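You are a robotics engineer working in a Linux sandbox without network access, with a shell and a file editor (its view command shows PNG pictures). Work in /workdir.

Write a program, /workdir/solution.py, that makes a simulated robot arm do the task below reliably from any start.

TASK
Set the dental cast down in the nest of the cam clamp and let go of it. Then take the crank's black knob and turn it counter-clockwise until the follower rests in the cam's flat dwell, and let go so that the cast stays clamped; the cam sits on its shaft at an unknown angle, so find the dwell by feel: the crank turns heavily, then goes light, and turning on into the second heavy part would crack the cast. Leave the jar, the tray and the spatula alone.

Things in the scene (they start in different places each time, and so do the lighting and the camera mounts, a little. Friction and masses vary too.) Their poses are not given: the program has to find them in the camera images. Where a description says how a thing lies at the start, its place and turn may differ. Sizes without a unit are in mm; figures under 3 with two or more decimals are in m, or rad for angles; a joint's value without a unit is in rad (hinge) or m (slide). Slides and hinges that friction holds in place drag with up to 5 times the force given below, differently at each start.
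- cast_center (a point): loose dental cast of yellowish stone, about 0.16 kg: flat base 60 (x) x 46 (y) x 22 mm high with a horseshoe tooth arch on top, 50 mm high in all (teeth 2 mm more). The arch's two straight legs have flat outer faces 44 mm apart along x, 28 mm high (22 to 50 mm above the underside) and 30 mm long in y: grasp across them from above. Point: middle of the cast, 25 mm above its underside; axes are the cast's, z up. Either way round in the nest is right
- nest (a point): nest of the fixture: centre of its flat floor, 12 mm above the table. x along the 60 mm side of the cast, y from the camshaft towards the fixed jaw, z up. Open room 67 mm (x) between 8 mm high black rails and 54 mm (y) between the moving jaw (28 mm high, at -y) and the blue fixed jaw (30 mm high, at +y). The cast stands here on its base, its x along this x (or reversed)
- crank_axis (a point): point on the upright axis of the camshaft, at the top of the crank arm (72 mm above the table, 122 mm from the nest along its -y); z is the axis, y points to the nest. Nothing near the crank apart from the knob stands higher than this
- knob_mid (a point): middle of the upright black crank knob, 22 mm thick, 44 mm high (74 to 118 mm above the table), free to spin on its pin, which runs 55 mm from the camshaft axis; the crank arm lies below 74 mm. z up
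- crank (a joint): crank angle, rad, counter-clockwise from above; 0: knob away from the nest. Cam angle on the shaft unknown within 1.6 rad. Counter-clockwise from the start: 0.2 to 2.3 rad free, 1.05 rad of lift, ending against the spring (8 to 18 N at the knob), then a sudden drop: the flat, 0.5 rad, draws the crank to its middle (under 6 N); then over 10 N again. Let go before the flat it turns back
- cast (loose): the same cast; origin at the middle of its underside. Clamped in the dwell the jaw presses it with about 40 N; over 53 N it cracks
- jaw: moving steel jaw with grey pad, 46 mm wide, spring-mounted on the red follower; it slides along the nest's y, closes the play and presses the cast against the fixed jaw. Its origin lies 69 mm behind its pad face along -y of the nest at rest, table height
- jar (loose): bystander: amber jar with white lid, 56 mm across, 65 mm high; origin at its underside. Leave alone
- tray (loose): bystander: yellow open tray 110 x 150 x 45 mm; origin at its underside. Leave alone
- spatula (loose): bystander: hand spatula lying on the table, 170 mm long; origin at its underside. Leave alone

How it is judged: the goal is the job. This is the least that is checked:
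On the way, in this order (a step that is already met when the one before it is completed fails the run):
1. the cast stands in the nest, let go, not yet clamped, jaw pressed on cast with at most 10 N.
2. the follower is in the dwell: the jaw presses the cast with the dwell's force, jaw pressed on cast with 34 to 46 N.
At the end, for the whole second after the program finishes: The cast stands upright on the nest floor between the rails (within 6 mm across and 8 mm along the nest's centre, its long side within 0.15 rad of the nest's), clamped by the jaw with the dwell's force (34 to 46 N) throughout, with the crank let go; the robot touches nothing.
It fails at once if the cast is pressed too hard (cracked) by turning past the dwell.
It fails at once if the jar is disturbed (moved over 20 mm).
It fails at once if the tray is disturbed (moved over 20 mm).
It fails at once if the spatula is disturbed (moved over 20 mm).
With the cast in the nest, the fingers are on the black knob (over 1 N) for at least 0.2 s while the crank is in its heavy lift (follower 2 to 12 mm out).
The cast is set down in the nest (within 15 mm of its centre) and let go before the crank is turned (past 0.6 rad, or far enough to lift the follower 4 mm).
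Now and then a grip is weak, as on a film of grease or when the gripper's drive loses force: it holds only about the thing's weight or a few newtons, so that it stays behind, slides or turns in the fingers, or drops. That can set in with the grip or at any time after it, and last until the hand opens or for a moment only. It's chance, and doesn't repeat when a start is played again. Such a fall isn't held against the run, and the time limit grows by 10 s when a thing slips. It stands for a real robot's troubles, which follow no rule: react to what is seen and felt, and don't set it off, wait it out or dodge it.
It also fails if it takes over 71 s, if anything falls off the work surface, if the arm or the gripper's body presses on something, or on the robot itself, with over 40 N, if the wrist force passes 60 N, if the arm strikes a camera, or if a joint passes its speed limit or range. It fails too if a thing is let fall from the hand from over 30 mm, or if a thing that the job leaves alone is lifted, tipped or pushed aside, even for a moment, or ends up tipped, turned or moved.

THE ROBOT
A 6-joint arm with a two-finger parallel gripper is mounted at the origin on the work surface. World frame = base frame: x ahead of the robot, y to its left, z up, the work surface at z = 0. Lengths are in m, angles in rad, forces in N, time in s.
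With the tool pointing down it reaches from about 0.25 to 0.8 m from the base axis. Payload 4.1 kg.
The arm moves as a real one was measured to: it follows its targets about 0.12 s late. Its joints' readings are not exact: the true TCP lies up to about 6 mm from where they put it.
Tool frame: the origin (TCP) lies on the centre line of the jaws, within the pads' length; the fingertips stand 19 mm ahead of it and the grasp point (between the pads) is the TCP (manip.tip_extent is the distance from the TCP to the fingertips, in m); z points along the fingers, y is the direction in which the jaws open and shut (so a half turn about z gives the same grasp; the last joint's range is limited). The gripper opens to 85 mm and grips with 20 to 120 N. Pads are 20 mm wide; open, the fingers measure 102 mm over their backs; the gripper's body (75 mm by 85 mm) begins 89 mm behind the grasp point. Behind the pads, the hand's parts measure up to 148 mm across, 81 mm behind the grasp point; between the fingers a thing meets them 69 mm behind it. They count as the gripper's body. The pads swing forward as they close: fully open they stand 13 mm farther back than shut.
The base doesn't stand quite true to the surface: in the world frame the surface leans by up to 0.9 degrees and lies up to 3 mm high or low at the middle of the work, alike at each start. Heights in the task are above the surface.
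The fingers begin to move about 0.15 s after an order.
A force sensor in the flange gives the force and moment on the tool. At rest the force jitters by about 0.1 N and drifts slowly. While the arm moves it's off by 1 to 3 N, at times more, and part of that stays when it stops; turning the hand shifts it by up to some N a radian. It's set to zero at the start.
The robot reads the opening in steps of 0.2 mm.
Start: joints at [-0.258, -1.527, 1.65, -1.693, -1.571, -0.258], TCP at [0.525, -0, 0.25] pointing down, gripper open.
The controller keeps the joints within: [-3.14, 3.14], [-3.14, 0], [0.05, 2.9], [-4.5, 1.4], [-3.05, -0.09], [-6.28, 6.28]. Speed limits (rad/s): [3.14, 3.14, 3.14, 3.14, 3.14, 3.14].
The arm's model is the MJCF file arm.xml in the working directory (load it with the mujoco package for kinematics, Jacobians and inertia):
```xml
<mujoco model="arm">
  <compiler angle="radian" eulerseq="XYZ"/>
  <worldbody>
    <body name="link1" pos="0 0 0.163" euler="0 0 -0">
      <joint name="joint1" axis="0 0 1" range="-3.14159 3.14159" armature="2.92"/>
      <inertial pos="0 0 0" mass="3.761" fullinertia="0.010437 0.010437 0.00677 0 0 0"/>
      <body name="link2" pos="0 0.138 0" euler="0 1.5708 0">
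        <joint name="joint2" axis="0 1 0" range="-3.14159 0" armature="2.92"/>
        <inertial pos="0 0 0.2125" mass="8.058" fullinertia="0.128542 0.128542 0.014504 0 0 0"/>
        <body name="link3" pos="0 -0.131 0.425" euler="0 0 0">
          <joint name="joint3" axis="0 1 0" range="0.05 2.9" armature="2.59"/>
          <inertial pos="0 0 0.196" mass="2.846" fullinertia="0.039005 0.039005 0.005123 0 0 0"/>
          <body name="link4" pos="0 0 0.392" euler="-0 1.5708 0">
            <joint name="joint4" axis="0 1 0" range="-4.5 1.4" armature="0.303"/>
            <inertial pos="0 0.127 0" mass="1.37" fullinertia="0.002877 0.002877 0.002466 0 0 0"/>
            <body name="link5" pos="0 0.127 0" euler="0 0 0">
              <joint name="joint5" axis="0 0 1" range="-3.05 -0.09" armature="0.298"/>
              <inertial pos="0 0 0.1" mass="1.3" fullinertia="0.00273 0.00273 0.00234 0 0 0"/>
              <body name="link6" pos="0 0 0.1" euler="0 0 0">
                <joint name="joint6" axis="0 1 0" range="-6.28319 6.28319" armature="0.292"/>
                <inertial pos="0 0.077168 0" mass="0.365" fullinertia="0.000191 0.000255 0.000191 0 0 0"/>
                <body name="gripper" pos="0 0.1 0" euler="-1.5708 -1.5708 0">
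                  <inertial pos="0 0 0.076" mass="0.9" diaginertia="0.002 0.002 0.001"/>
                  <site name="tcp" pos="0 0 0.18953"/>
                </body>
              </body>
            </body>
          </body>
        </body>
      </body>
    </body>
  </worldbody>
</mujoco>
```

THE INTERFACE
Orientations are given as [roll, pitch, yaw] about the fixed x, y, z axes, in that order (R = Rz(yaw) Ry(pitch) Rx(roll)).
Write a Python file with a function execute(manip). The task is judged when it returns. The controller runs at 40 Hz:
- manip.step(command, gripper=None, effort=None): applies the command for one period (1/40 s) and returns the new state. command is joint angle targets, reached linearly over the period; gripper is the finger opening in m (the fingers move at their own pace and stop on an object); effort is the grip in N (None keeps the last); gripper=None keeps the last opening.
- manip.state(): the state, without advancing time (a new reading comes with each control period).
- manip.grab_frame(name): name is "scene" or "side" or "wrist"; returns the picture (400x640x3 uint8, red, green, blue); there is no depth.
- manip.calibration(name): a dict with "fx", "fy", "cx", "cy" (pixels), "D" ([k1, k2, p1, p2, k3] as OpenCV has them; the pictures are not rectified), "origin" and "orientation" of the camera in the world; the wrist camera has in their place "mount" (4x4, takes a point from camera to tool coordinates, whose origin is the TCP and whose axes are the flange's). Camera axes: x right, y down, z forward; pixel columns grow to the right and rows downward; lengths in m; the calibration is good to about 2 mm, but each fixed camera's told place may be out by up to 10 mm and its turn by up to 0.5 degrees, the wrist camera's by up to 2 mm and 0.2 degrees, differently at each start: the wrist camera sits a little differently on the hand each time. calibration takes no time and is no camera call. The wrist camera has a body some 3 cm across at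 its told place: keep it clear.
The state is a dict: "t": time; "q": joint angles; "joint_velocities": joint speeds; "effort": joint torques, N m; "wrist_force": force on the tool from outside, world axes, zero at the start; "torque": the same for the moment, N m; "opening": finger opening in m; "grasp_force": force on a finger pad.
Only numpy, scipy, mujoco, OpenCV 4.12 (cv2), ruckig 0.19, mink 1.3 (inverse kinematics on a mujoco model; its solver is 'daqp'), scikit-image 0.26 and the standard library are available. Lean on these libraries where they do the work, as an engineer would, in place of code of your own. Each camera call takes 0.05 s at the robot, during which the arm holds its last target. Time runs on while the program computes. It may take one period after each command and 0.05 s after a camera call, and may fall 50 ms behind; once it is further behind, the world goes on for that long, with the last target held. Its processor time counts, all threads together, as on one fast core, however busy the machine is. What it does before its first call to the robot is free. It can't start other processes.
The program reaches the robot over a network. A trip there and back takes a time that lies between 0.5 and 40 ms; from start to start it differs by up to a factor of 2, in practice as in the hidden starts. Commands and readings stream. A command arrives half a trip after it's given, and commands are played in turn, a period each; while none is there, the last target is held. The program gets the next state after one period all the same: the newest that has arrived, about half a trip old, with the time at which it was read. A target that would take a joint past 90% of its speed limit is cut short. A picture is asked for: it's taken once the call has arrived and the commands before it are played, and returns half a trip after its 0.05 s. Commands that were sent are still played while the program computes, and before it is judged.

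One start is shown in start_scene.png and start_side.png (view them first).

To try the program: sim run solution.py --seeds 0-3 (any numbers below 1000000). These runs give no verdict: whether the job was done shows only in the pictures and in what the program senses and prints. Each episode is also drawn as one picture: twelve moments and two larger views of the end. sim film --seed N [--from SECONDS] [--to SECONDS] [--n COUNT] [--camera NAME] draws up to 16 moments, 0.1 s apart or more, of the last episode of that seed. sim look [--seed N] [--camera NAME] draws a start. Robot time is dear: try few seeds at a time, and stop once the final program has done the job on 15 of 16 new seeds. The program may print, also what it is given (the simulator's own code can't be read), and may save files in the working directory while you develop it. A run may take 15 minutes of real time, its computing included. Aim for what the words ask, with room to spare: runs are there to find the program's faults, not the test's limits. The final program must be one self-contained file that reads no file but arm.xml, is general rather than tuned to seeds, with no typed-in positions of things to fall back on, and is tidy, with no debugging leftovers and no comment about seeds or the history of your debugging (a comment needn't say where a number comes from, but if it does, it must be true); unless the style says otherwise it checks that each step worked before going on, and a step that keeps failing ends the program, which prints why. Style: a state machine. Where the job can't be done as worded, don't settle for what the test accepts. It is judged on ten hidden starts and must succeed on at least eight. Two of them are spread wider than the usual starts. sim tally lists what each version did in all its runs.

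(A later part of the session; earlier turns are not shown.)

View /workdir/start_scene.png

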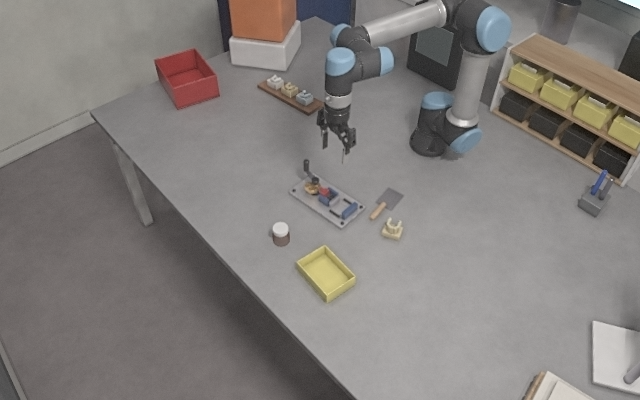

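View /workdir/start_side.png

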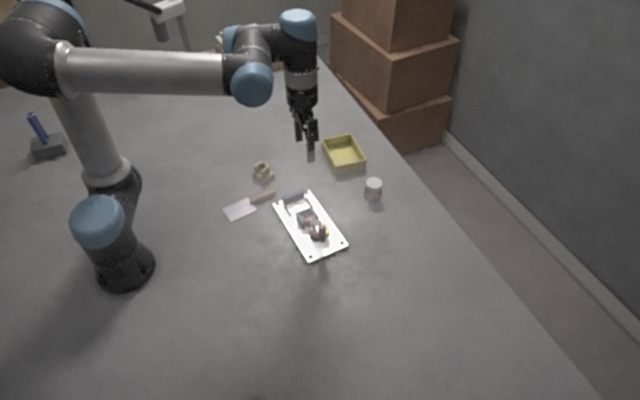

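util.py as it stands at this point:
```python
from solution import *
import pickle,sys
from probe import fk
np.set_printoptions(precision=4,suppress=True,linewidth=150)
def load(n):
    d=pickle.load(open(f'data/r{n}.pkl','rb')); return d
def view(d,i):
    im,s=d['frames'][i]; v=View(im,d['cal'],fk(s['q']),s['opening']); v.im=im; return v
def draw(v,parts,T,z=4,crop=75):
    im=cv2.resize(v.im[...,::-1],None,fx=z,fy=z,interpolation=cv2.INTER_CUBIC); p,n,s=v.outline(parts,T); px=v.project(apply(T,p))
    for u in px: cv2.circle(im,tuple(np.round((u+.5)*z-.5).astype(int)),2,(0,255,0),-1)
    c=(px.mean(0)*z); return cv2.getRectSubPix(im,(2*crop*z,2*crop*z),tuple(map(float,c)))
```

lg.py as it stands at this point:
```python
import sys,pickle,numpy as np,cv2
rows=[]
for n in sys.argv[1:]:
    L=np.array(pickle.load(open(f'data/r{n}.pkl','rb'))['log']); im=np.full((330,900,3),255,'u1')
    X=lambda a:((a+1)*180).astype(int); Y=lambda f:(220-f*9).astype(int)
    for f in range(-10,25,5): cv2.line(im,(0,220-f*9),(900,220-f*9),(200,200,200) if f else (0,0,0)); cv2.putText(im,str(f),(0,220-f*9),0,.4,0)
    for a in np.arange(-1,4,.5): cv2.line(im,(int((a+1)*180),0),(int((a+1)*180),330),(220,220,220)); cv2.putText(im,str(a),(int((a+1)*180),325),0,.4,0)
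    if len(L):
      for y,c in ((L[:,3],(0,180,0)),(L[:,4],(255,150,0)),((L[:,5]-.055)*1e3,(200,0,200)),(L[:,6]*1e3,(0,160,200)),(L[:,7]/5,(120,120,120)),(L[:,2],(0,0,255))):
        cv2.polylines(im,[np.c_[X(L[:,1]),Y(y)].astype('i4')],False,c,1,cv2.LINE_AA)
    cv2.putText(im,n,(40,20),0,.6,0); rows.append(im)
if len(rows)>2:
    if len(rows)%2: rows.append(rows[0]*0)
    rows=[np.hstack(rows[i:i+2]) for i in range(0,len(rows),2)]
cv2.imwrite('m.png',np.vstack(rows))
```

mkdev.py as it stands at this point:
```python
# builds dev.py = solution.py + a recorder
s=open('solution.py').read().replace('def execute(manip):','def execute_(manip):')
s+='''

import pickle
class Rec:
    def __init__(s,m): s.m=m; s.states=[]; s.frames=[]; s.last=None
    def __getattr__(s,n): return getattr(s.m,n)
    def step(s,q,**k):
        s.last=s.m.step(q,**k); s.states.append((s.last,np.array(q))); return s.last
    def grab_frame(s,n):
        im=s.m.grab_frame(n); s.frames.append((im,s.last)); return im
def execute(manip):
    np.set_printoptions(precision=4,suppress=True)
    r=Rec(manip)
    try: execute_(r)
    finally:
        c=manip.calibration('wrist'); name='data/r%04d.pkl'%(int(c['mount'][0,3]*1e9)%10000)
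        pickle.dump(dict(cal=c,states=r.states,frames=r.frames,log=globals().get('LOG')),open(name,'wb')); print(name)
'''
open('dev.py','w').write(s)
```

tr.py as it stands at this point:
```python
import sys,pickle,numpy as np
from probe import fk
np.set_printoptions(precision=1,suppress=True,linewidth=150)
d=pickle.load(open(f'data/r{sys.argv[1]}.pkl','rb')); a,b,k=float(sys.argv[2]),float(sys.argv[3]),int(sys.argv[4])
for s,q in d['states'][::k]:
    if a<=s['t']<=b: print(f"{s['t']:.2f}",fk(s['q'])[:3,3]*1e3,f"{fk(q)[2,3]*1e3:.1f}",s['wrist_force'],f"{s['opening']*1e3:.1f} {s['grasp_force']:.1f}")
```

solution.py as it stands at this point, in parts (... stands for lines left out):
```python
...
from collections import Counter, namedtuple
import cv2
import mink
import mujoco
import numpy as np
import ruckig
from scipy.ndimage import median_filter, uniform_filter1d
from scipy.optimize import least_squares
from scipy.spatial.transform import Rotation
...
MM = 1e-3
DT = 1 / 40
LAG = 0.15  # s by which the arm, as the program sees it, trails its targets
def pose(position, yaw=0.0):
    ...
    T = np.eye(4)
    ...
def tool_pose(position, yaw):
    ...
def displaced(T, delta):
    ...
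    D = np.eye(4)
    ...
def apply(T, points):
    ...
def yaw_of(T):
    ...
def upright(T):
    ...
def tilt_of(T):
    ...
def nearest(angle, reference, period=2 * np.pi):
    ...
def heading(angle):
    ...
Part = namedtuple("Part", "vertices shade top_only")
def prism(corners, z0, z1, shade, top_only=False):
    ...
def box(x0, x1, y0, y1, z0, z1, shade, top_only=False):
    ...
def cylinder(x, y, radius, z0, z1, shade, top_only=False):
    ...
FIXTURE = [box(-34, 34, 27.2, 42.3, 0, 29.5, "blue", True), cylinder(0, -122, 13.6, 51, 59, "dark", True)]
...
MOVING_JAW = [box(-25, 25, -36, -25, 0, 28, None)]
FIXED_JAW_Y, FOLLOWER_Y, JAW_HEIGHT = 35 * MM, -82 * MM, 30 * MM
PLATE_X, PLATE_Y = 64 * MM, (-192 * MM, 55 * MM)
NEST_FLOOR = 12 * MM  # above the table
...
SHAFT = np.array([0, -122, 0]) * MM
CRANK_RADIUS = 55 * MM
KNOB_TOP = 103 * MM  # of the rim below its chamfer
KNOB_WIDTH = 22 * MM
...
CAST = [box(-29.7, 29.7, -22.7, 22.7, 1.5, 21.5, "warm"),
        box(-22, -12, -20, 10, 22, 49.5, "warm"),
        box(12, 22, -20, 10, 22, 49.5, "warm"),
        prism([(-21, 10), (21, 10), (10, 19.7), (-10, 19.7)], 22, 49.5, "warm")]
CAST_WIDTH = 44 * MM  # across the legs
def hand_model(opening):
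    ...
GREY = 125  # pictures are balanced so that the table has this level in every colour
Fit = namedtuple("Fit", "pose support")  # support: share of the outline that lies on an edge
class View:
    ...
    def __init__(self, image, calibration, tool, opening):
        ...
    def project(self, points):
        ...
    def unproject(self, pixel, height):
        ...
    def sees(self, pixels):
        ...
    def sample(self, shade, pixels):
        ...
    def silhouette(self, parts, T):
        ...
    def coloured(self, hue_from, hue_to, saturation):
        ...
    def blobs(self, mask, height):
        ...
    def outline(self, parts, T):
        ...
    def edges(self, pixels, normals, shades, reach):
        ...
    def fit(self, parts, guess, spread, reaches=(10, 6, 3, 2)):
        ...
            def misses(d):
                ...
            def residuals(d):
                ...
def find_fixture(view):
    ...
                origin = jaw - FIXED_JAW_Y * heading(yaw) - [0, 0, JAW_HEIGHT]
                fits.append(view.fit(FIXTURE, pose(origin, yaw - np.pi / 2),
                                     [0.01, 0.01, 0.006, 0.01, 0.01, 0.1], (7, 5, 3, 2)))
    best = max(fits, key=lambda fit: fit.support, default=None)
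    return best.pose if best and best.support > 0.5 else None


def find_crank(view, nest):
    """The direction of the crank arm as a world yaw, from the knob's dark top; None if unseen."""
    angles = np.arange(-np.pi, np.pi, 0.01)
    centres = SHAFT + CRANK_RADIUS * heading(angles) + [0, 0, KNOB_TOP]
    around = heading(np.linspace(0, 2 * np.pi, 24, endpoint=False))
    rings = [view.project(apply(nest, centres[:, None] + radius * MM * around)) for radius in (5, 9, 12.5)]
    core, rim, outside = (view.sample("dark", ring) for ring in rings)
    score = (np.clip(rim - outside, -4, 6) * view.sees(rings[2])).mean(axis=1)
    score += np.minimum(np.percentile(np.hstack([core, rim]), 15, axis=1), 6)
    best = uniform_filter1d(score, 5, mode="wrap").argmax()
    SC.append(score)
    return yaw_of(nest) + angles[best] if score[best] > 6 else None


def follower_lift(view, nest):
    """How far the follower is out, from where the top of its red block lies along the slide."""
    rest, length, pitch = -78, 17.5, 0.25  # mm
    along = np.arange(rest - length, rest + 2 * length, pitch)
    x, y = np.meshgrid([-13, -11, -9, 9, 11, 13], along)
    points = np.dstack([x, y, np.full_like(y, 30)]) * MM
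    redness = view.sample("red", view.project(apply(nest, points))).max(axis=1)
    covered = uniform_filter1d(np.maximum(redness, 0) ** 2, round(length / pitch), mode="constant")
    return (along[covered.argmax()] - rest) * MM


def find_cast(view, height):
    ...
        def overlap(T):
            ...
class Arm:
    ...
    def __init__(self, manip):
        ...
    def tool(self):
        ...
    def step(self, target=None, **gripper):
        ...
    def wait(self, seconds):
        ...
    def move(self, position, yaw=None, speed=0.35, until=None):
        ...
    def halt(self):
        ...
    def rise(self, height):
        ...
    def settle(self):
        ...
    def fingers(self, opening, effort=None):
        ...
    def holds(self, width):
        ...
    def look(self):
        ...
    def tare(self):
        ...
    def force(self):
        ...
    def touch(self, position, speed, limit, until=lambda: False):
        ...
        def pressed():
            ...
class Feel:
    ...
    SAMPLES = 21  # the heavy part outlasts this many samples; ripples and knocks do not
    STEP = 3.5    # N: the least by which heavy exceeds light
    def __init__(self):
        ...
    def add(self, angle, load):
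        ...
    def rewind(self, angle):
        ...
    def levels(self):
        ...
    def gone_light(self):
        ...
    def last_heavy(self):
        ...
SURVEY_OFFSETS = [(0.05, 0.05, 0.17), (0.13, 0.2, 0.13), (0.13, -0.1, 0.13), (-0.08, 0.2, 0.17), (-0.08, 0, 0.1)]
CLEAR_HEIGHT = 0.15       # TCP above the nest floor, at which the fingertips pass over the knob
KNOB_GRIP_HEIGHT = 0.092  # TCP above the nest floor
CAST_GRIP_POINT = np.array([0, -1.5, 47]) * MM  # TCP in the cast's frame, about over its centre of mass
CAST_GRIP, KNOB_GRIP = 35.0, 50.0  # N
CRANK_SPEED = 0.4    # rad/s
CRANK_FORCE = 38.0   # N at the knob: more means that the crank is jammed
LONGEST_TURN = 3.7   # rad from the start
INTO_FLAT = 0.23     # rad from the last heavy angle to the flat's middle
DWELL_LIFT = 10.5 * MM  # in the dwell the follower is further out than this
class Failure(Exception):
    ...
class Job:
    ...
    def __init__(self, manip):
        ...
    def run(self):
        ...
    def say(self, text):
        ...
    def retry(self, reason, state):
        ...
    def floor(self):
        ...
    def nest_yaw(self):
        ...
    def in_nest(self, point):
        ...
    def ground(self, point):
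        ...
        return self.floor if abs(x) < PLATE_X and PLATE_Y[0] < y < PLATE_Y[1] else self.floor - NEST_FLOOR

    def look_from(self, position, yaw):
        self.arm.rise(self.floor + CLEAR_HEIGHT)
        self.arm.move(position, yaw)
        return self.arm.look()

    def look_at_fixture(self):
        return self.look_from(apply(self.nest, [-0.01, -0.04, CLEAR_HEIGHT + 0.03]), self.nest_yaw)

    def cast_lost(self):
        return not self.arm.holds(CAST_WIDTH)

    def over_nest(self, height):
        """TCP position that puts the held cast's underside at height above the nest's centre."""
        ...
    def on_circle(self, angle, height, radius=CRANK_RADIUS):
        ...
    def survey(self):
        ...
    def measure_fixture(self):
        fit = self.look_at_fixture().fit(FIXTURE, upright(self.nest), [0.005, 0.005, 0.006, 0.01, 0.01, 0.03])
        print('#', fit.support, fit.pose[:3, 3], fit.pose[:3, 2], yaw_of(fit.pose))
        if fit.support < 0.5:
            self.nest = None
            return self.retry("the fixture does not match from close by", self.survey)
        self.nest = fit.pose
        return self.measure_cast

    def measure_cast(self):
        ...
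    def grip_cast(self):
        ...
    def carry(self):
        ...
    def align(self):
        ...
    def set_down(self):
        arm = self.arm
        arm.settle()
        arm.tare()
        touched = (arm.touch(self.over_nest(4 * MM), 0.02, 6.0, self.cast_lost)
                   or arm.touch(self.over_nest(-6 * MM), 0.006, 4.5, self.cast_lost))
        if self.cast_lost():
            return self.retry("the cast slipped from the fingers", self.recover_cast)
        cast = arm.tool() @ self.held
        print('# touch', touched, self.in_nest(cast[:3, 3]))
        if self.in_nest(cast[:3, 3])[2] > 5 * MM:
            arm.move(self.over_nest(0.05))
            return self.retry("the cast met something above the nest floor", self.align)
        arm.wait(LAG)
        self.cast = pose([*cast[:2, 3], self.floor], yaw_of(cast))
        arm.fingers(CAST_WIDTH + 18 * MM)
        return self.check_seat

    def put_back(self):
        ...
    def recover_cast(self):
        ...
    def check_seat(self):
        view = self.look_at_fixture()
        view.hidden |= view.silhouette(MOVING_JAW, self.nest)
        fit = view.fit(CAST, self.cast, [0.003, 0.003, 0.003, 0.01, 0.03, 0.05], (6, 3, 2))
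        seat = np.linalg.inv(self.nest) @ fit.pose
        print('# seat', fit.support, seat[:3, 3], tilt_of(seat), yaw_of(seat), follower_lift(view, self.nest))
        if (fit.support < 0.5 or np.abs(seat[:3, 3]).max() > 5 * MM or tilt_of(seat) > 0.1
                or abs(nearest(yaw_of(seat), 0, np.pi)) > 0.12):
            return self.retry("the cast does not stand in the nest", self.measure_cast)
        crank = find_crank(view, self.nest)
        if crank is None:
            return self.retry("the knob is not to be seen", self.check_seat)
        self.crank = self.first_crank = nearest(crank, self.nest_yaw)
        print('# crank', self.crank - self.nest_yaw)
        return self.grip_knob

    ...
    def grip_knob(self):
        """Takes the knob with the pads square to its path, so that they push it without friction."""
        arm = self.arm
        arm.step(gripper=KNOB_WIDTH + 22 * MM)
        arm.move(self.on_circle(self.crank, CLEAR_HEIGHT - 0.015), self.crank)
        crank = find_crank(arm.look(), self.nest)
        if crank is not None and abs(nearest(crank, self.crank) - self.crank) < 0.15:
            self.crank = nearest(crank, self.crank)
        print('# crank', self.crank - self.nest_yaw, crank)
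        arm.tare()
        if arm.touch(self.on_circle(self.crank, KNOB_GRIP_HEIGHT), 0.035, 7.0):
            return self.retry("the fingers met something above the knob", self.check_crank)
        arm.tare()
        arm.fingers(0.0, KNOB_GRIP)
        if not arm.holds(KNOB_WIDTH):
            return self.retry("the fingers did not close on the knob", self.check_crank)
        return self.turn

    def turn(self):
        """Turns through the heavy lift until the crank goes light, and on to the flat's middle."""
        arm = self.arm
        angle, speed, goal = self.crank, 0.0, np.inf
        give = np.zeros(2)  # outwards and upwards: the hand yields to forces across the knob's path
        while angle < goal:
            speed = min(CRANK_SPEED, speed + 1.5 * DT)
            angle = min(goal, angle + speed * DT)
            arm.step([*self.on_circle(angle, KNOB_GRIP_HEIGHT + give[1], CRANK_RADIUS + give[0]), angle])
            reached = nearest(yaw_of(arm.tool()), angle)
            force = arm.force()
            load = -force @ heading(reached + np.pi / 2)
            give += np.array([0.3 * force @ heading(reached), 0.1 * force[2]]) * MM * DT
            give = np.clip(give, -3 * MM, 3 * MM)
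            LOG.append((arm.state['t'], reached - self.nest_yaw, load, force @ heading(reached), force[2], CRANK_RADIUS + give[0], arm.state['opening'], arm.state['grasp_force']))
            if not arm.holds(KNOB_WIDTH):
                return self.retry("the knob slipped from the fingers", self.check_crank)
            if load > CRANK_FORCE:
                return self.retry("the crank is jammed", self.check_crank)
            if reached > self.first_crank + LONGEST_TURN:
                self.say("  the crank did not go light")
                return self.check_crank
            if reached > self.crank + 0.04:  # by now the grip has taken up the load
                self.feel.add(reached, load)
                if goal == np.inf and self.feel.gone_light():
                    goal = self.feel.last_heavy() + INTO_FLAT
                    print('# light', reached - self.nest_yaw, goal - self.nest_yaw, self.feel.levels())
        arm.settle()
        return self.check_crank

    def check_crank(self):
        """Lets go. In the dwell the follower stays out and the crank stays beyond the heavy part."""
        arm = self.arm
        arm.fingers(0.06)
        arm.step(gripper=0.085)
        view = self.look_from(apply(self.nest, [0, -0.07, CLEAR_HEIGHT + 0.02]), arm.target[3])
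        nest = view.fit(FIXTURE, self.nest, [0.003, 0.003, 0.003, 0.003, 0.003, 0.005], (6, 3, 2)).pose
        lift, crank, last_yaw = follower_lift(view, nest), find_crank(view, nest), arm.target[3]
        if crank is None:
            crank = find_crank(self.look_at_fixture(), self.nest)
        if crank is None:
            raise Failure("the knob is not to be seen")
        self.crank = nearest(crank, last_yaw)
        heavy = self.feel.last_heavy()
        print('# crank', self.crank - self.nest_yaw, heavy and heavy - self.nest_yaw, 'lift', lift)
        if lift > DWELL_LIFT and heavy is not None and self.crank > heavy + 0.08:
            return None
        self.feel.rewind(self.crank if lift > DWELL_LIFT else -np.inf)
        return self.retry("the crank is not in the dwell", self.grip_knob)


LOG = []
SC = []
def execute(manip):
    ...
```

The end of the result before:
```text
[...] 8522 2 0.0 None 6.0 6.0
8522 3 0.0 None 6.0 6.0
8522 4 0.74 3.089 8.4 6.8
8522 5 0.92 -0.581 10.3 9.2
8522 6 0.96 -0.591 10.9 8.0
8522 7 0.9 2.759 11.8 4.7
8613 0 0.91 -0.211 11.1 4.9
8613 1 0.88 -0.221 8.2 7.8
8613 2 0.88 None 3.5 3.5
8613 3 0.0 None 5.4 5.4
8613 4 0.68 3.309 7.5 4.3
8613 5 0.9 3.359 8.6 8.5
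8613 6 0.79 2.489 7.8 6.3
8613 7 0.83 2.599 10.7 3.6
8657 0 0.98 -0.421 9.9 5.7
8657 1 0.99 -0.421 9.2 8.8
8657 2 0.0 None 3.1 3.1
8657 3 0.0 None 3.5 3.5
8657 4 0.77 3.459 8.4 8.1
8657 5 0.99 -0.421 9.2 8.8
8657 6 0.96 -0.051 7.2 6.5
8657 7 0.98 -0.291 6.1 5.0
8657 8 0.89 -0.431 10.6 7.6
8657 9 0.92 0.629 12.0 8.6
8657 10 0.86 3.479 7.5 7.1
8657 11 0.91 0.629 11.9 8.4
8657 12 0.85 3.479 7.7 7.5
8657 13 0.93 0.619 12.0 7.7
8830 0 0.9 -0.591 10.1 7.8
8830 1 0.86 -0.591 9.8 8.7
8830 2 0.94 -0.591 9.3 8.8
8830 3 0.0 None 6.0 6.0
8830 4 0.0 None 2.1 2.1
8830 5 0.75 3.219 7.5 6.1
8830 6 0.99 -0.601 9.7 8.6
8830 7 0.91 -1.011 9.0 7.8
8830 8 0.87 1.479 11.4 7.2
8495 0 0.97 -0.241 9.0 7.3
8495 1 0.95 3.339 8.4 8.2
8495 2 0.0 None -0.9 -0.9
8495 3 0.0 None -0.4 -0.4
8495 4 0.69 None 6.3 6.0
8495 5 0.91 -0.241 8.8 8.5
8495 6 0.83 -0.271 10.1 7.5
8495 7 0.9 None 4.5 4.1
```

```bash
cd /workdir; cat > t4.py <<'E'
from util import *
truth={'8522':{0:-.58,1:-.58,5:-.58,6:-.58,7:2.76},'8613':{0:-.22,1:-.22,6:-.22,7:2.57},'8657':{0:-.42,7:-.42,8:-.42,9:.62,10:.62},'8830':{0:-.59,2:-.59,7:-.59,8:1.46},'8495':{0:-.24,6:-.25,7:1.5}}
ims=[];S=[]
for n,t in truth.items():
    d=load(n); nest=find_fixture(view(d,0)); nest=view(d,2 if n=='8830' else 1).fit(FIXTURE,nest,[.005,.005,.006,.01,.01,.03]).pose
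    for i,a in t.items():
        v=view(d,i); S.append((n,i,v,nest,a)); c=SHAFT+.055*heading(a-np.pi/2)+[0,0,.103]
        X,Y=np.meshgrid(np.arange(-25,25,.2),np.arange(25,-25,-.2)); px=v.project(apply(nest,c+np.dstack([X,Y,0*X])*MM))
        im=cv2.remap(v.im[...,::-1].copy(),px.astype('f4'),None,cv2.INTER_CUBIC); cv2.circle(im,(125,125),55,(0,255,0)); cv2.putText(im,f'{n} {i}',(3,15),0,.5,(0,255,255)); ims.append(im)
if __name__=='__main__': cv2.imwrite('m.png',np.vstack([np.hstack(ims[i:i+7]) for i in (0,7,14)]))
E
python t4.py
```

View /workdir/m.png

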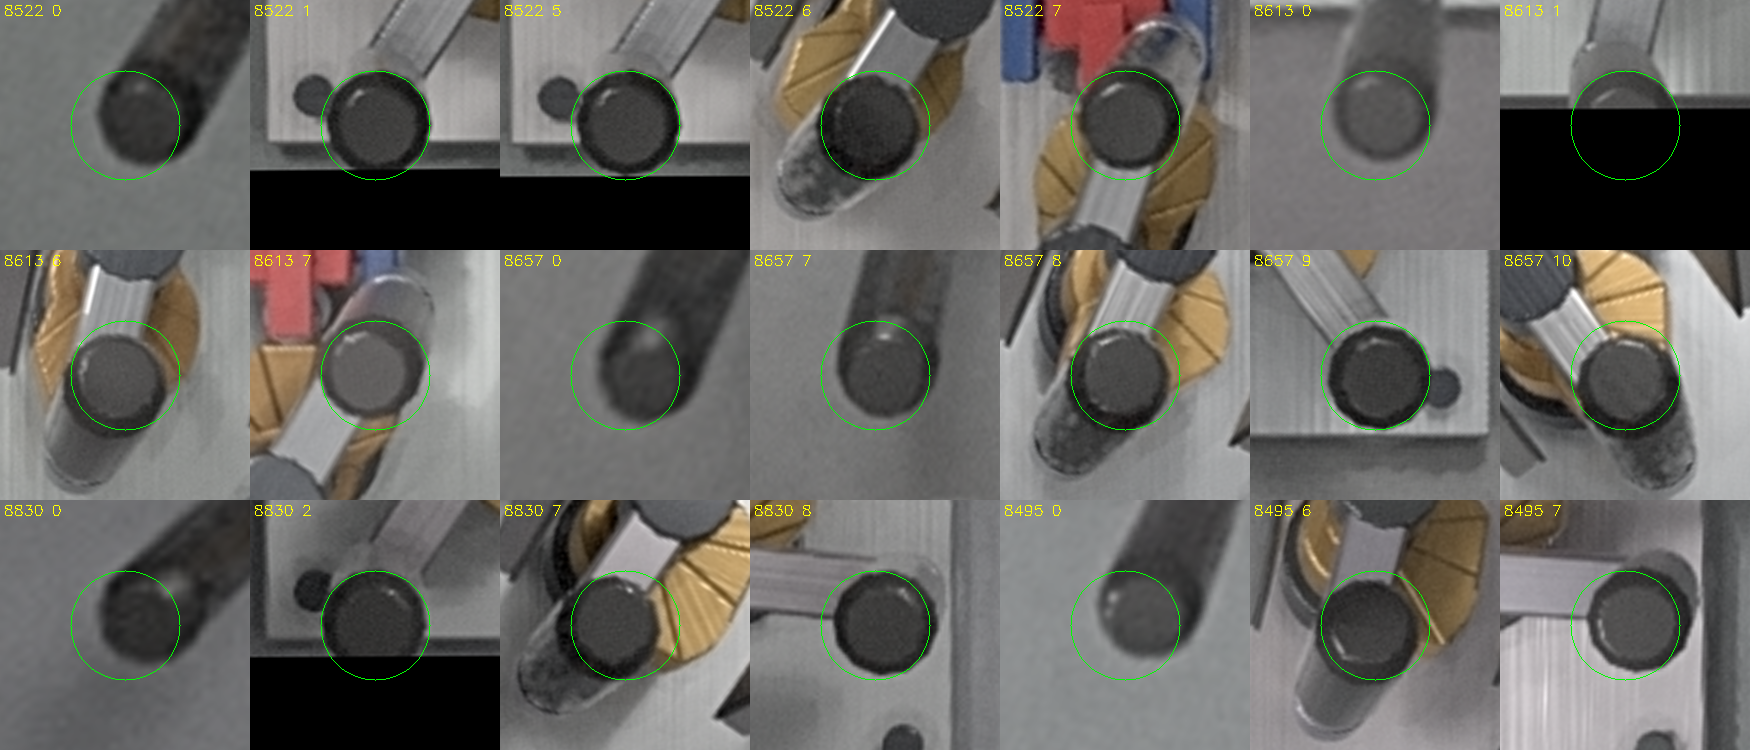

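```bash
cd /workdir; python - <<'E'
s=open('solution.py').read()
a=s.index('def find_crank'); b=s.index('def follower_lift')
s=s[:a]+'''def find_crank(view, nest):
    """The direction of the crank arm as a world yaw, from the knob's even dark top; None if unseen."""
    angles = np.arange(-np.pi, np.pi, 0.015)
    around = heading(np.linspace(0, 2 * np.pi, 20, endpoint=False))
    scores = []
    for radius in CRANK_RADIUS + np.linspace(-3, 3, 7) * MM:
        centres = SHAFT + radius * heading(angles) + [0, 0, KNOB_TOP]
        rings = [view.project(apply(nest, centres[:, None] + r * MM * around)) for r in (2, 4.5, 8.3, 11.3)]
        middle, core, rim, outside = (view.sample("dark", ring) for ring in rings)
        contrast = (np.clip(rim - outside, -6, 5) * view.sees(rings[-1])).mean(axis=1)
        darkness = np.minimum(np.percentile(rim, 20, axis=1), 3)
        unevenness = np.hstack([middle, core]).std(axis=1)
        scores.append(contrast + darkness - unevenness)
    score = uniform_filter1d(np.max(scores, axis=0), 3, mode="wrap")
    SC.append(score)
    return yaw_of(nest) + angles[score.argmax()] if score.max() > 5 else None


'''+s[b:]
open('solution.py','w').write(s)
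E
cat > t5.py <<'E'
from t4 import *
import time
for n,i,v,nest,a in S:
    t=time.time();k=find_crank(v,nest); t=time.time()-t; sc=SC[-1]; A=np.arange(-np.pi,np.pi,.015)+np.pi/2; near=np.abs(nearest(A,a)-a)<.3
    print(n,i,None if k is None else round(nearest(k-yaw_of(nest)+np.pi/2,a)-a,3),sc[near].max().round(1),sc[~near].max().round(1),A[~near][sc[~near].argmax()].round(2),round(t,3))
E
python t5.py
```

```text
8522 0 0.074 5.0 3.7 1.07 0.032
8522 1 -0.001 6.2 3.6 3.47 0.032
8522 5 -0.001 6.4 3.5 3.48 0.032
8522 6 -0.016 6.3 3.4 2.84 0.032
8522 7 -0.011 7.1 2.0 1.04 0.031
8613 0 0.014 6.3 3.9 0.72 0.031
8613 1 None 4.8 4.1 0.21 0.031
8613 6 -0.031 6.6 3.6 2.69 0.032
8613 7 0.029 6.7 3.0 -1.09 0.033
8657 0 0.064 5.2 3.3 0.29 0.032
8657 7 0.034 5.3 4.6 3.03 0.031
8657 8 -0.011 7.2 3.3 2.55 0.032
8657 9 0.014 7.7 1.9 2.99 0.031
8657 10 -0.016 7.2 3.6 3.48 0.032
8830 0 0.039 5.3 3.8 2.85 0.031
8830 2 -0.006 5.6 4.1 0.2 0.032
8830 7 -0.036 7.1 4.1 2.18 0.033
8830 8 0.014 7.6 3.5 0.35 0.032
8495 0 0.079 5.9 3.2 2.55 0.032
8495 6 -0.016 6.5 3.8 2.27 0.032
8495 7 0.019 7.6 3.3 1.94 0.035
```

```bash
cd /workdir; python - <<'E'
s=open('solution.py').read()
def rep(a,b):
    global s
    assert s.count(a)==1,(a,s.count(a)); s=s.replace(a,b)
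rep('score.max() > 5 else','score.max() > 4.6 else')
rep("    SC.append(score)\n","    print('# knob score', score.max())\n"); rep('\nSC = []','')
rep('''    def look_at_fixture(self):
        return self.look_from(apply(self.nest, [-0.01, -0.04, CLEAR_HEIGHT + 0.03]), self.nest_yaw)
''','''    def look_at_fixture(self, yaw):
        """A picture from above the follower, which shows both the nest and the crank."""
        return self.look_from(apply(self.nest, [0, -0.072, CLEAR_HEIGHT + 0.025]), yaw)
''')
rep('''        fit = self.look_at_fixture().fit(''','''        view = self.look_at_fixture(self.nest_yaw)
        fit = view.fit(''')
rep('view = self.look_at_fixture()','view = self.look_at_fixture(self.nest_yaw)')
rep('self.look_at_fixture(), self.nest','self.look_at_fixture(self.nest_yaw), self.nest')
rep('self.look_from(apply(self.nest, [0, -0.07, CLEAR_HEIGHT + 0.02]), arm.target[3])','self.look_at_fixture(arm.target[3])')
rep('self.crank = self.first_crank = nearest','self.crank = nearest')
rep('''        if crank is not None and abs(nearest(crank, self.crank) - self.crank) < 0.15:
            self.crank = nearest(crank, self.crank)
''','''        if crank is None or abs(nearest(crank - self.crank, 0)) > 0.12:
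            return self.retry("the knob is not under the hand", self.check_crank)
        self.crank = nearest(crank, self.crank)
''')
rep('''        angle, speed, goal =''','''        if self.first_crank is None:
            self.first_crank = self.crank
        angle, speed, goal =''')
open('solution.py','w').write(s)
E
python mkdev.py; sim run dev.py --seeds 2,5-9 | grep -v -E ' s  [a-z_]+$' | sed 's/np.float64//g'
```

```text
seed 2: ran (32.75 s, 0.63 s of it while the program computed)
  peaks (forces smoothed over 0.04 s; joint_speed as a share of its limit): {'wrist_N': 23.67, 'joint_speed': 0.4}
  printed:
    # 0.9560439560439561 [ 0.4496 -0.1471  0.0055] [ 0.0007 -0.0072  1.    ] -0.23454450275019023
    # [ 0.5227  0.2873 -0.0046] -3.006017677240412
    # 0.989010989010989 [ 0.5226  0.2867 -0.004 ] -3.00841339924243
    # held [(0.9166666666666666), (0.9577464788732394), (0.9436619718309859)] [0.0004 0.0009 0.0501] 0.012181347370290495
    # touch True [-0.0001 -0.     -0.0041]
    # seat 0.9423076923076923 [-0.0007 -0.0008 -0.0001] 0.009694056090239433 -3.1361773607830807 -0.00025
    # knob score 7.806225
    # crank -0.41579632679488676
    # knob score 7.237345
    # crank -0.43079632679488733 -2.236137156339974
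    # light 2.013412566483608 2.202609826049868 ((6.709233854740235), (20.483675332623516))
    # knob score 7.3876266
    # crank 2.1952997766599087 1.972609826049868 lift 0.0135
     31.4 s  done: the cast is clamped and the crank rests in the dwell
    data/r8657.pkl
seed 5: ran (34.23 s, 1.31 s of it while the program computed)
  peaks (forces smoothed over 0.04 s; joint_speed as a share of its limit): {'wrist_N': 29.7, 'joint_speed': 0.45}
  printed:
    # 0.9065934065934066 [ 0.6242 -0.135   0.0044] [-0.0024 -0.0063  1.    ] -0.11890560108175363
    # [ 0.5583  0.2867 -0.0048] 2.6948388643914307
    # 1.0 [ 0.5574  0.2858 -0.0034] 2.693497316088678
    # held [(0.9726027397260274), (0.9452054794520548), (0.9726027397260274)] [0.0008 0.0016 0.048 ] 0.018766394398416396
    # touch True [ 0.0001 -0.     -0.0008]
    # seat 1.0 [-0.     -0.0004  0.0012] 0.007887548126802892 3.1403795117315347 -0.00025
    # knob score 7.3254633
    # crank -0.3107963267948861
    # knob score 6.9870725
    # crank -0.34079632679488636 -2.0304982546715364
    # light 2.391826348986072 2.58113352350838 ((5.28440003457818), (20.850320240632584))
    # knob score 6.3966165
    # crank 2.570667691750145 2.3511335235083806 lift 0.01375
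     32.8 s  done: the cast is clamped and the crank rests in the dwell
    data/r8665.pkl
seed 6: ran (33.44 s, 1.07 s of it while the program computed)
  peaks (forces smoothed over 0.04 s; joint_speed as a share of its limit): {'wrist_N': 25.01, 'joint_speed': 0.74}
  printed:
    # 0.9615384615384616 [0.532  0.0238 0.0084] [ 0.0004 -0.0068  1.    ] -0.06304974953638125
    # [ 0.5623  0.2506 -0.0033] -1.322567880850631
    # 1.0 [ 0.5617  0.2503 -0.0033] -1.3230850258352345
    # held [(0.96875), (0.984375), (0.90625)] [-0.0018  0.0018  0.0483] 0.0019158040719534524
    # touch True [ 0.0001 -0.     -0.0022]
    # seat 1.0 [-0.0001 -0.0009  0.0005] 0.008288709729163677 -0.01319947734182746 -0.0005
    # knob score 7.519762
    # crank -0.28079632679488586
    # knob score 7.2796392
    # crank -0.3107963267948861 -1.944642403126164
    # light 2.653549446283419 2.842999578743338 ((6.984566582884827), (22.42487728161444))
    # knob score 7.3466063
    # crank 2.825853598414267 2.612999578743338 lift 0.01325
     32.0 s  done: the cast is clamped and the crank rests in the dwell
    data/r8734.pkl
seed 7: ran (34.34 s, 0.95 s of it while the program computed)
  peaks (forces smoothed over 0.04 s; joint_speed as a share of its limit): {'wrist_N': 23.87, 'joint_speed': 0.61}
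  printed:
    # 0.9690721649484536 [ 0.5677 -0.0036  0.0073] [ 0.0078 -0.005   1.    ] -0.1504741298292049
    # [ 0.4859  0.3579 -0.0027] 1.4242361213409631
    # 0.9893617021276596 [ 0.4848  0.3579 -0.0015] 1.4263665239001344
    # held [(0.9714285714285714), (0.9577464788732394), (0.9428571428571428)] [0.0014 0.0006 0.0481] 0.01099244009850598
    # touch True [ 0.0001 -0.     -0.0007]
    # seat 0.9811320754716981 [-0.0002 -0.0003  0.002 ] 0.0045808309133661485 -3.1393935955229453 -0.00075
    # knob score 7.6160207
    # crank -0.4907963267948874
    # knob score 7.0806217
    # crank -0.5207963267948876 -2.242066783418989
    # light 2.5936744887891763 2.7928929381145577 ((7.4049934127517565), (22.552535189426415))
    # knob score 7.4056373
    # crank 2.7656112147405314 2.5628929381145573 lift 0.0135
     32.9 s  done: the cast is clamped and the crank rests in the dwell
    data/r8951.pkl
seed 8: ran (32.62 s, 0.07 s of it while the program computed)
  peaks (forces smoothed over 0.04 s; joint_speed as a share of its limit): {'wrist_N': 21.13, 'joint_speed': 0.44}
  printed:
    # 0.945054945054945 [ 0.5473 -0.059   0.0064] [-0.0009 -0.0068  1.    ] 0.18278397805638533
    # [ 0.5377  0.2276 -0.0052] -0.4106569078459934
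    # 0.9761904761904762 [ 0.5375  0.2269 -0.0048] -0.40999715095844413
    # held [(0.9833333333333333), (0.9833333333333333), (0.6833333333333333)] [-0.0021  0.0006  0.0474] 0.030250638331154114
    # touch True [ 0.0001 -0.0001 -0.0052]
    # seat 1.0 [-0.     -0.0025  0.    ] 0.004909526113357806 -0.002088977894483626 -0.001
    # knob score 7.719154
    # crank -0.14579632679488475
    # knob score 7.112286
    # crank -0.16079632679488487 -1.548808675533396
    # light 2.583828037604202 2.773617291891931 ((3.3292589431415767), (17.944652322212367))
    # knob score 6.9722834
    # crank 2.765211664702634 2.5436172918919304 lift 0.01325
     31.2 s  done: the cast is clamped and the crank rests in the dwell
    data/r9006.pkl
seed 9: ran (31.67 s)
  peaks (forces smoothed over 0.04 s; joint_speed as a share of its limit): {'wrist_N': 22.38, 'joint_speed': 0.4}
  printed:
    # 0.9560439560439561 [ 0.4605 -0.1097  0.0066] [-0.     -0.0079  1.    ] 0.17780813290358505
    # [ 0.5932  0.2753 -0.0047] -3.0511197438287154
    # 0.989010989010989 [ 0.5931  0.2747 -0.0038] -3.0494760076388627
    # held [(0.9166666666666666), (0.9178082191780822), (0.9041095890410958)] [0.0008 0.0015 0.0494] 0.011016564391638829
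    # touch True [ 0.0001 -0.0001 -0.0036]
    # seat 1.0 [-0.0006 -0.0012 -0.0003] 0.007802013293876901 -3.140718857341236 0.00025
    # knob score 7.7868233
    # crank -0.46079632679488736
    # knob score 6.81652
    # crank -0.4907963267948876 -1.8837845206861992
    # light 1.6303055912902495 1.8193109107806134 ((6.10173690376245), (19.777343998287552))
    # knob score 7.2686014
    # crank 1.7602100384617052 1.5893109107806132 lift 0.01325
     30.3 s  done: the cast is clamped and the crank rests in the dwell
    data/r7377.pkl
seed 2 drawn, picture: /workdir/pics/film_14_2.png
seed 5 drawn, picture: /workdir/pics/film_14_5.png
seed 6 drawn, picture: /workdir/pics/film_14_6.png
seed 7 drawn, picture: /workdir/pics/film_14_7.png
seed 8 drawn, picture: /workdir/pics/film_14_8.png
seed 9 drawn, picture: /workdir/pics/film_14_9.png
6 run
```

```bash
cd /workdir; python lg.py 8657 8665 8734 8951 9006 7377; python - <<'E'
from util import *
for n in (9006,8657):
  d=load(n); print([round(f[1]['t'],1) for f in d['frames']]); t0=d['frames'][4][1]['t']
  for s,q in d['states'][::4]:
    if t0+2<s['t']<t0+5: print(f"{s['t']:.2f}",(fk(s['q'])[:3,3]*1e3).round(1),s['wrist_force'].round(1),round(s['opening']*1e3,1),round(s['grasp_force'],1))
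E
```

View /workdir/m.png

```text
[1.2, 2.9, 4.7, 5.7, 10.8, 17.5, 18.5, 31.2]
12.78 [548.1 -61.   69.4] [-1.7  9.8 -1.6] 41.9 37.7
12.88 [548.1 -61.   67.4] [-2.3  9.4 -1.5] 41.9 37.7
12.98 [548.1 -61.   65.4] [-2.6  9.6 -1.8] 41.9 37.6
13.08 [548.1 -61.   63.4] [-2.9  9.1 -1.5] 43.2 15.0
13.18 [548.2 -61.   61.5] [-2.5  9.5  0.8] 43.2 12.3
13.28 [548.3 -61.   59.6] [-2.7 10.   1.5] 43.0 15.6
13.38 [548.3 -61.   58.2] [-2.6  8.5  2. ] 43.0 16.8
13.48 [548.3 -61.   57.9] [-3.   8.5  2.1] 43.0 16.9
13.58 [548.3 -61.   57.8] [-2.5  9.   2.3] 43.0 16.9
13.68 [548.3 -61.   57.4] [-2.8  9.4  2.1] 43.0 17.0
13.78 [548.3 -61.   56.9] [-2.8  9.7  2.4] 43.0 17.3
13.88 [548.3 -61.   56.3] [-2.7  9.3  2. ] 43.0 17.5
13.98 [548.3 -61.   55.7] [-2.7  9.2  2.1] 43.0 17.7
14.08 [548.3 -61.   55.1] [-3.2 10.   1.6] 43.0 18.0
14.18 [548.3 -61.   54.5] [-2.6  9.3  2.1] 43.0 18.2
14.28 [548.3 -61.   53.9] [-2.6  9.1  2.3] 43.0 18.5
14.38 [548.3 -61.   53.3] [-2.1  9.2  2. ] 43.0 18.7
14.48 [548.3 -61.   52.7] [-2.2  9.5  1.7] 43.0 16.9
14.58 [548.3 -61.   52.1] [-2.5  9.7  1.6] 43.0 16.7
14.68 [548.3 -61.   51.5] [-2.7  9.3  2. ] 43.0 16.7
14.78 [548.3 -61.   50.9] [-2.3  9.3  1.2] 43.2 16.7
14.88 [548.3 -61.   50.3] [-2.9  8.9  0.9] 43.2 16.7
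14.98 [548.3 -61.   49.7] [-2.8  9.4  1.3] 43.2 16.7
15.08 [548.3 -61.   49.1] [-2.9  8.5  1.9] 43.2 16.7
15.18 [548.3 -61.   48.5] [-2.8  8.8  2.2] 43.2 16.7
15.28 [548.2 -60.9  48.2] [-1.8  9.5 -0.7] 43.2 16.4
15.38 [548.2 -60.9  48.5] [-2.2  9.5 -1.1] 43.2 16.3
15.48 [548.2 -60.9  48.5] [-2.5  9.5 -1.4] 43.2 16.3
15.58 [548.3 -60.9  48.6] [-2.3  9.5  0.5] 51.7 0.0
15.68 [548.3 -60.9  48.6] [-2.3  9.5 -0. ] 61.9 0.0
[1.2, 3.6, 5.8, 6.9, 12.3, 18.8, 19.9, 31.4]
14.36 [ 450.4 -146.9   70.8] [-3.5 -1.2 -1.5] 41.9 38.0
14.46 [ 450.4 -146.9   68.8] [-3.3 -0.7 -1.9] 41.9 38.0
14.56 [ 450.4 -146.9   66.8] [-3.4 -0.6 -1.7] 41.9 38.0
14.66 [ 450.4 -146.9   64.8] [-2.6 -0.3 -1.3] 41.9 38.0
14.76 [ 450.4 -146.9   62.8] [-3.5 -0.7 -2.1] 41.9 38.0
14.86 [ 450.4 -146.8   60.8] [-3.8 -0.9 -1.7] 41.9 38.0
14.96 [ 450.4 -146.8   59.7] [-3.6 -0.9 -1.9] 41.9 38.0
15.06 [ 450.4 -146.8   59.5] [-3.7 -0.6 -1.6] 41.9 38.0
15.16 [ 450.4 -146.8   59.4] [-4.  -0.3 -1.4] 41.9 38.0
15.26 [ 450.4 -146.8   58.9] [-3.7 -0.6 -1.7] 41.9 38.0
15.36 [ 450.4 -146.8   58.3] [-3.5 -0.3 -1.4] 41.9 38.0
15.46 [ 450.4 -146.8   57.7] [-3.3 -0.5 -1.1] 41.9 38.0
15.56 [ 450.4 -146.8   57.1] [-4.  -0.6 -0.9] 41.9 38.0
15.66 [ 450.4 -146.8   56.5] [-3.6 -0.6 -1.4] 41.9 38.0
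15.76 [ 450.4 -146.8   55.9] [-3.7 -0.5 -1.3] 41.9 38.0
15.86 [ 450.4 -146.8   55.3] [-3.9 -0.4 -1.3] 41.9 38.0
15.96 [ 450.4 -146.8   54.7] [-3.5 -0.2 -0.9] 41.9 38.0
16.06 [ 450.4 -146.8   54.1] [-3.8 -0.5 -0.6] 41.9 38.0
16.16 [ 450.4 -146.8   53.5] [-3.8 -0.7 -1.2] 41.9 38.0
16.26 [ 450.4 -146.8   52.9] [-3.1 -1.1 -1.9] 41.9 38.0
16.36 [ 450.4 -146.8   52.3] [-3.1 -0.9 -1.7] 41.9 38.0
16.46 [ 450.4 -146.8   51.7] [-3.3 -0.6 -2. ] 41.9 38.0
16.56 [ 450.6 -146.9   51.4] [-5.1  0.3  9.7] 41.9 39.0
16.66 [ 450.6 -146.9   51.5] [-2.7 -1.   1.6] 41.9 38.3
16.76 [ 450.5 -146.9   51.5] [-3.1 -1.5  0.5] 41.9 38.2
16.86 [ 450.5 -146.8   51.5] [-3.3 -1.6  0.4] 41.9 38.2
16.96 [ 450.4 -146.8   51.4] [-3.6 -1.1  0.4] 54.0 0.0
17.06 [ 450.4 -146.8   51.5] [-3.2 -1.4  0.2] 61.9 0.0
17.16 [ 450.4 -146.8   51.5] [-3.4 -1.3  0.2] 61.9 0.0
17.26 [ 450.4 -146.8   51.5] [-3.4 -1.1  0.1] 61.9 0.0
```

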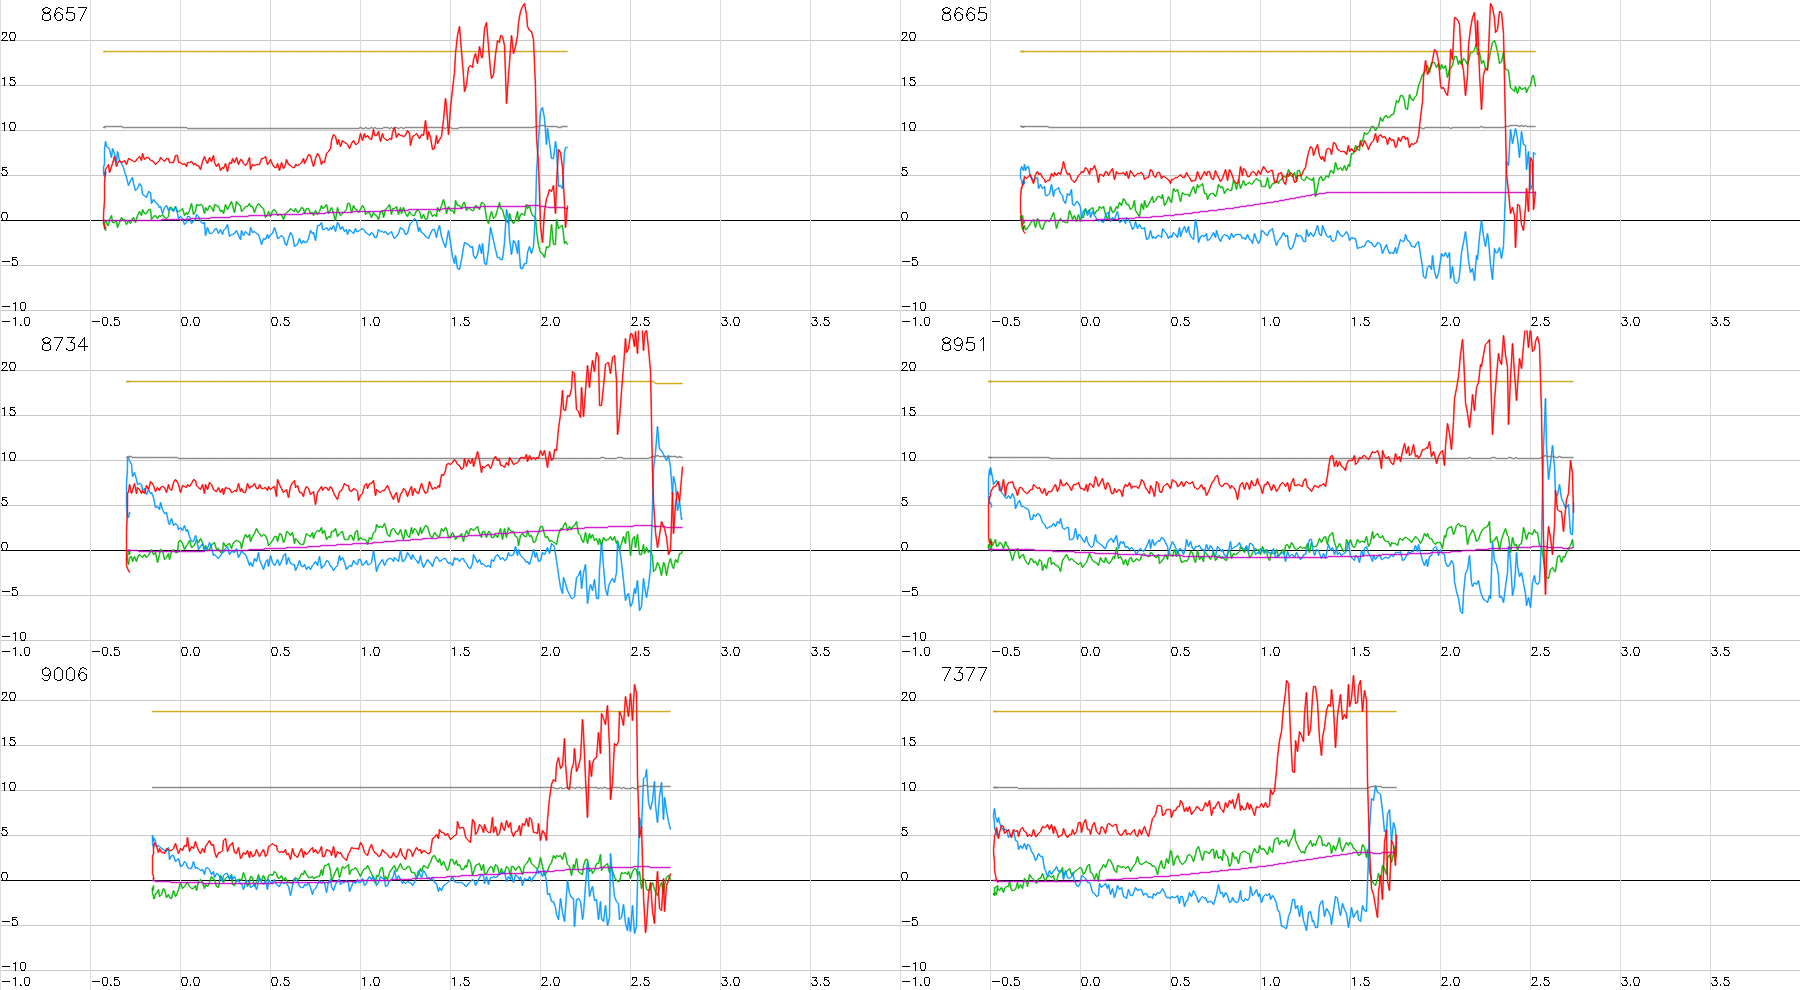

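```bash
cd /workdir; python - <<'E'
s=open('solution.py').read()
def rep(a,b):
    global s
    assert s.count(a)==1,(a,s.count(a)); s=s.replace(a,b)
rep('give = np.clip(give, -3 * MM, 3 * MM)','give = np.clip(give, -8 * MM, 8 * MM)')
rep('self.over_nest(-6 * MM)','self.over_nest(-9 * MM)')
open('solution.py','w').write(s)
m=open('mkdev.py').read()
m=m.replace("open('dev.py','w').write(s)",'''import sys
if len(sys.argv)>1:
    s+="""
FAULTS=%s
_say=Job.say
def say(self,t):
    _say(self,t); Rec.job=self; Rec.phase=t if ' ' not in t else Rec.phase
Job.say=say; Rec.phase=''; Rec.n=0
_step=Rec.step
def step(s,q,**k):
    j=getattr(Rec,'job',None)
    if j and FAULTS and Rec.n==0 and Rec.phase==FAULTS[0][0]:
        p=j.in_nest(j.arm.target[:3]); d=np.linalg.norm(p[:2]); z=p[2]; L=LOG[-1][2] if LOG else 0; F=j.feel
        if eval(FAULTS[0][1]):
            print('# INJECT',FAULTS[0],p); Rec.n=9; k=dict(gripper=FAULTS.pop(0)[2]); return _step(s,q,**k)
    if Rec.n:
        Rec.n-=1
        if k.get('gripper') is not None: Rec.n=0
        elif Rec.n==0: k=dict(gripper=0.0)
    return _step(s,q,**k)
Rec.step=step
""" % sys.argv[1]
open('dev.py','w').write(s)''')
open('mkdev.py','w').write(m)
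E
f(){ python mkdev.py "$2"; sim run dev.py --seeds $1 | sed 's/np.float64//g' | grep -v 'knob score'; }
f 10 "[('carry','d<.2',.047),('turn','L>16',.04)]"; f 11 "[('carry','d<.075',.047),('turn','len(F.loads)>30 and F.loads[-30:].min()>10 and L<8',.04)]"
```

```text
seed 10: ran (43.4 s, 0.66 s of it while the program computed)
  peaks (forces smoothed over 0.04 s; joint_speed as a share of its limit): {'wrist_N': 21.46, 'joint_speed': 0.45}
  printed:
      0.0 s  survey
      1.2 s  measure_fixture
    # 0.9395604395604396 [ 0.6358 -0.1687  0.0035] [-0.0021 -0.0061  1.    ] -0.19936214299196578
      3.6 s  measure_cast
    # [ 0.4705  0.1955 -0.0088] -0.4830414135719864
      5.7 s  grip_cast
    # 0.9885057471264368 [ 0.4691  0.1936 -0.0053] -0.4793606869878456
      8.8 s  carry
    # INJECT ('carry', 'd<.2', 0.047) [-0.1163  0.1575  0.1114]
     10.6 s    the cast slipped from the fingers
     10.6 s  recover_cast
     10.8 s  measure_cast
    # [ 0.5669 -0.0552 -0.0092] -0.3769430914788169
     12.2 s  grip_cast
    # 0.9759036144578314 [ 0.566  -0.0554 -0.0091] -0.37671785883084713
     15.5 s  carry
     17.4 s  align
    # held [(1.0), (1.0), (0.6896551724137931)] [-0.002  -0.0003  0.0479] 0.010869894499012685
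     18.2 s  set_down
    # touch True [ 0.0002 -0.0001 -0.0028]
     22.4 s  check_seat
    # seat 1.0 [ 0.     -0.0013  0.    ] 0.007043879840892345 -0.003141782463088201 -0.0005
    # crank -0.47579632679488726
     24.0 s  grip_knob
    # crank -0.5057963267948875 -2.27595479658175
     27.4 s  turn
    # INJECT ('turn', 'L>16', 0.04) [ 0.0471 -0.1474  0.0923]
     31.7 s    the knob slipped from the fingers
     31.7 s  check_crank
    # crank 0.7866473144507562 1.0971782888448993 lift 0.00675
     33.8 s    the crank is not in the dwell
     33.8 s  grip_knob
    # crank 0.7692036732051228 -1.0009547965817396
     37.2 s  turn
    # light 1.472634053136455 1.6616639251308103 ((11.157058906931223), (19.93911346342863))
     39.9 s  check_crank
    # crank 1.6420242938295124 1.4520769651400642 lift 0.012750000000000001
     42.0 s  done: the cast is clamped and the crank rests in the dwell
    data/r8244.pkl
seed 10 drawn, picture: /workdir/pics/film_15_10.png
1 run
seed 11: ran (33.69 s, 0.78 s of it while the program computed)
  peaks (forces smoothed over 0.04 s; joint_speed as a share of its limit): {'wrist_N': 8.52, 'joint_speed': 0.52}
  printed:
      0.0 s  survey
      1.2 s  measure_fixture
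    # 0.8791208791208791 [ 0.4478 -0.0593  0.0058] [-0.     -0.0066  1.    ] -0.27133581784631405
      3.5 s  measure_cast
    # [ 0.4124  0.3379 -0.0027] 1.9806074409672807
      5.6 s  grip_cast
    # 0.9893617021276596 [ 0.4116  0.3373 -0.0016] 1.9698441926367931
      8.9 s  carry
    # INJECT ('carry', 'd<.075', 0.047) [-0.0246  0.0672  0.112 ]
     11.1 s    the cast slipped from the fingers
     11.1 s  recover_cast
     11.3 s  measure_cast
     12.7 s    the cast does not match from close by
     12.7 s  survey
     14.6 s  measure_fixture
    # 0.8323353293413174 [ 0.4479 -0.0592  0.0059] [ 0.0007 -0.0047  1.    ] -0.2712783993926685
     16.6 s  measure_cast
     17.6 s    the cast does not match from close by
     17.6 s  survey
     19.7 s  measure_fixture
    # 0.8622754491017964 [ 0.4479 -0.0592  0.0058] [ 0.0003 -0.0042  1.    ] -0.2709769107295565
     21.5 s  measure_cast
     22.6 s    the cast does not match from close by
     22.6 s  survey
     29.4 s  measure_fixture
    # 0.8622754491017964 [ 0.4479 -0.0592  0.0057] [ 0.0001 -0.004   1.    ] -0.2712435497931464
     31.2 s  measure_cast
     32.2 s  giving up: the cast does not match from close by
    data/r8714.pkl
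seed 11 drawn, picture: /workdir/pics/film_16_11.png
1 run
```

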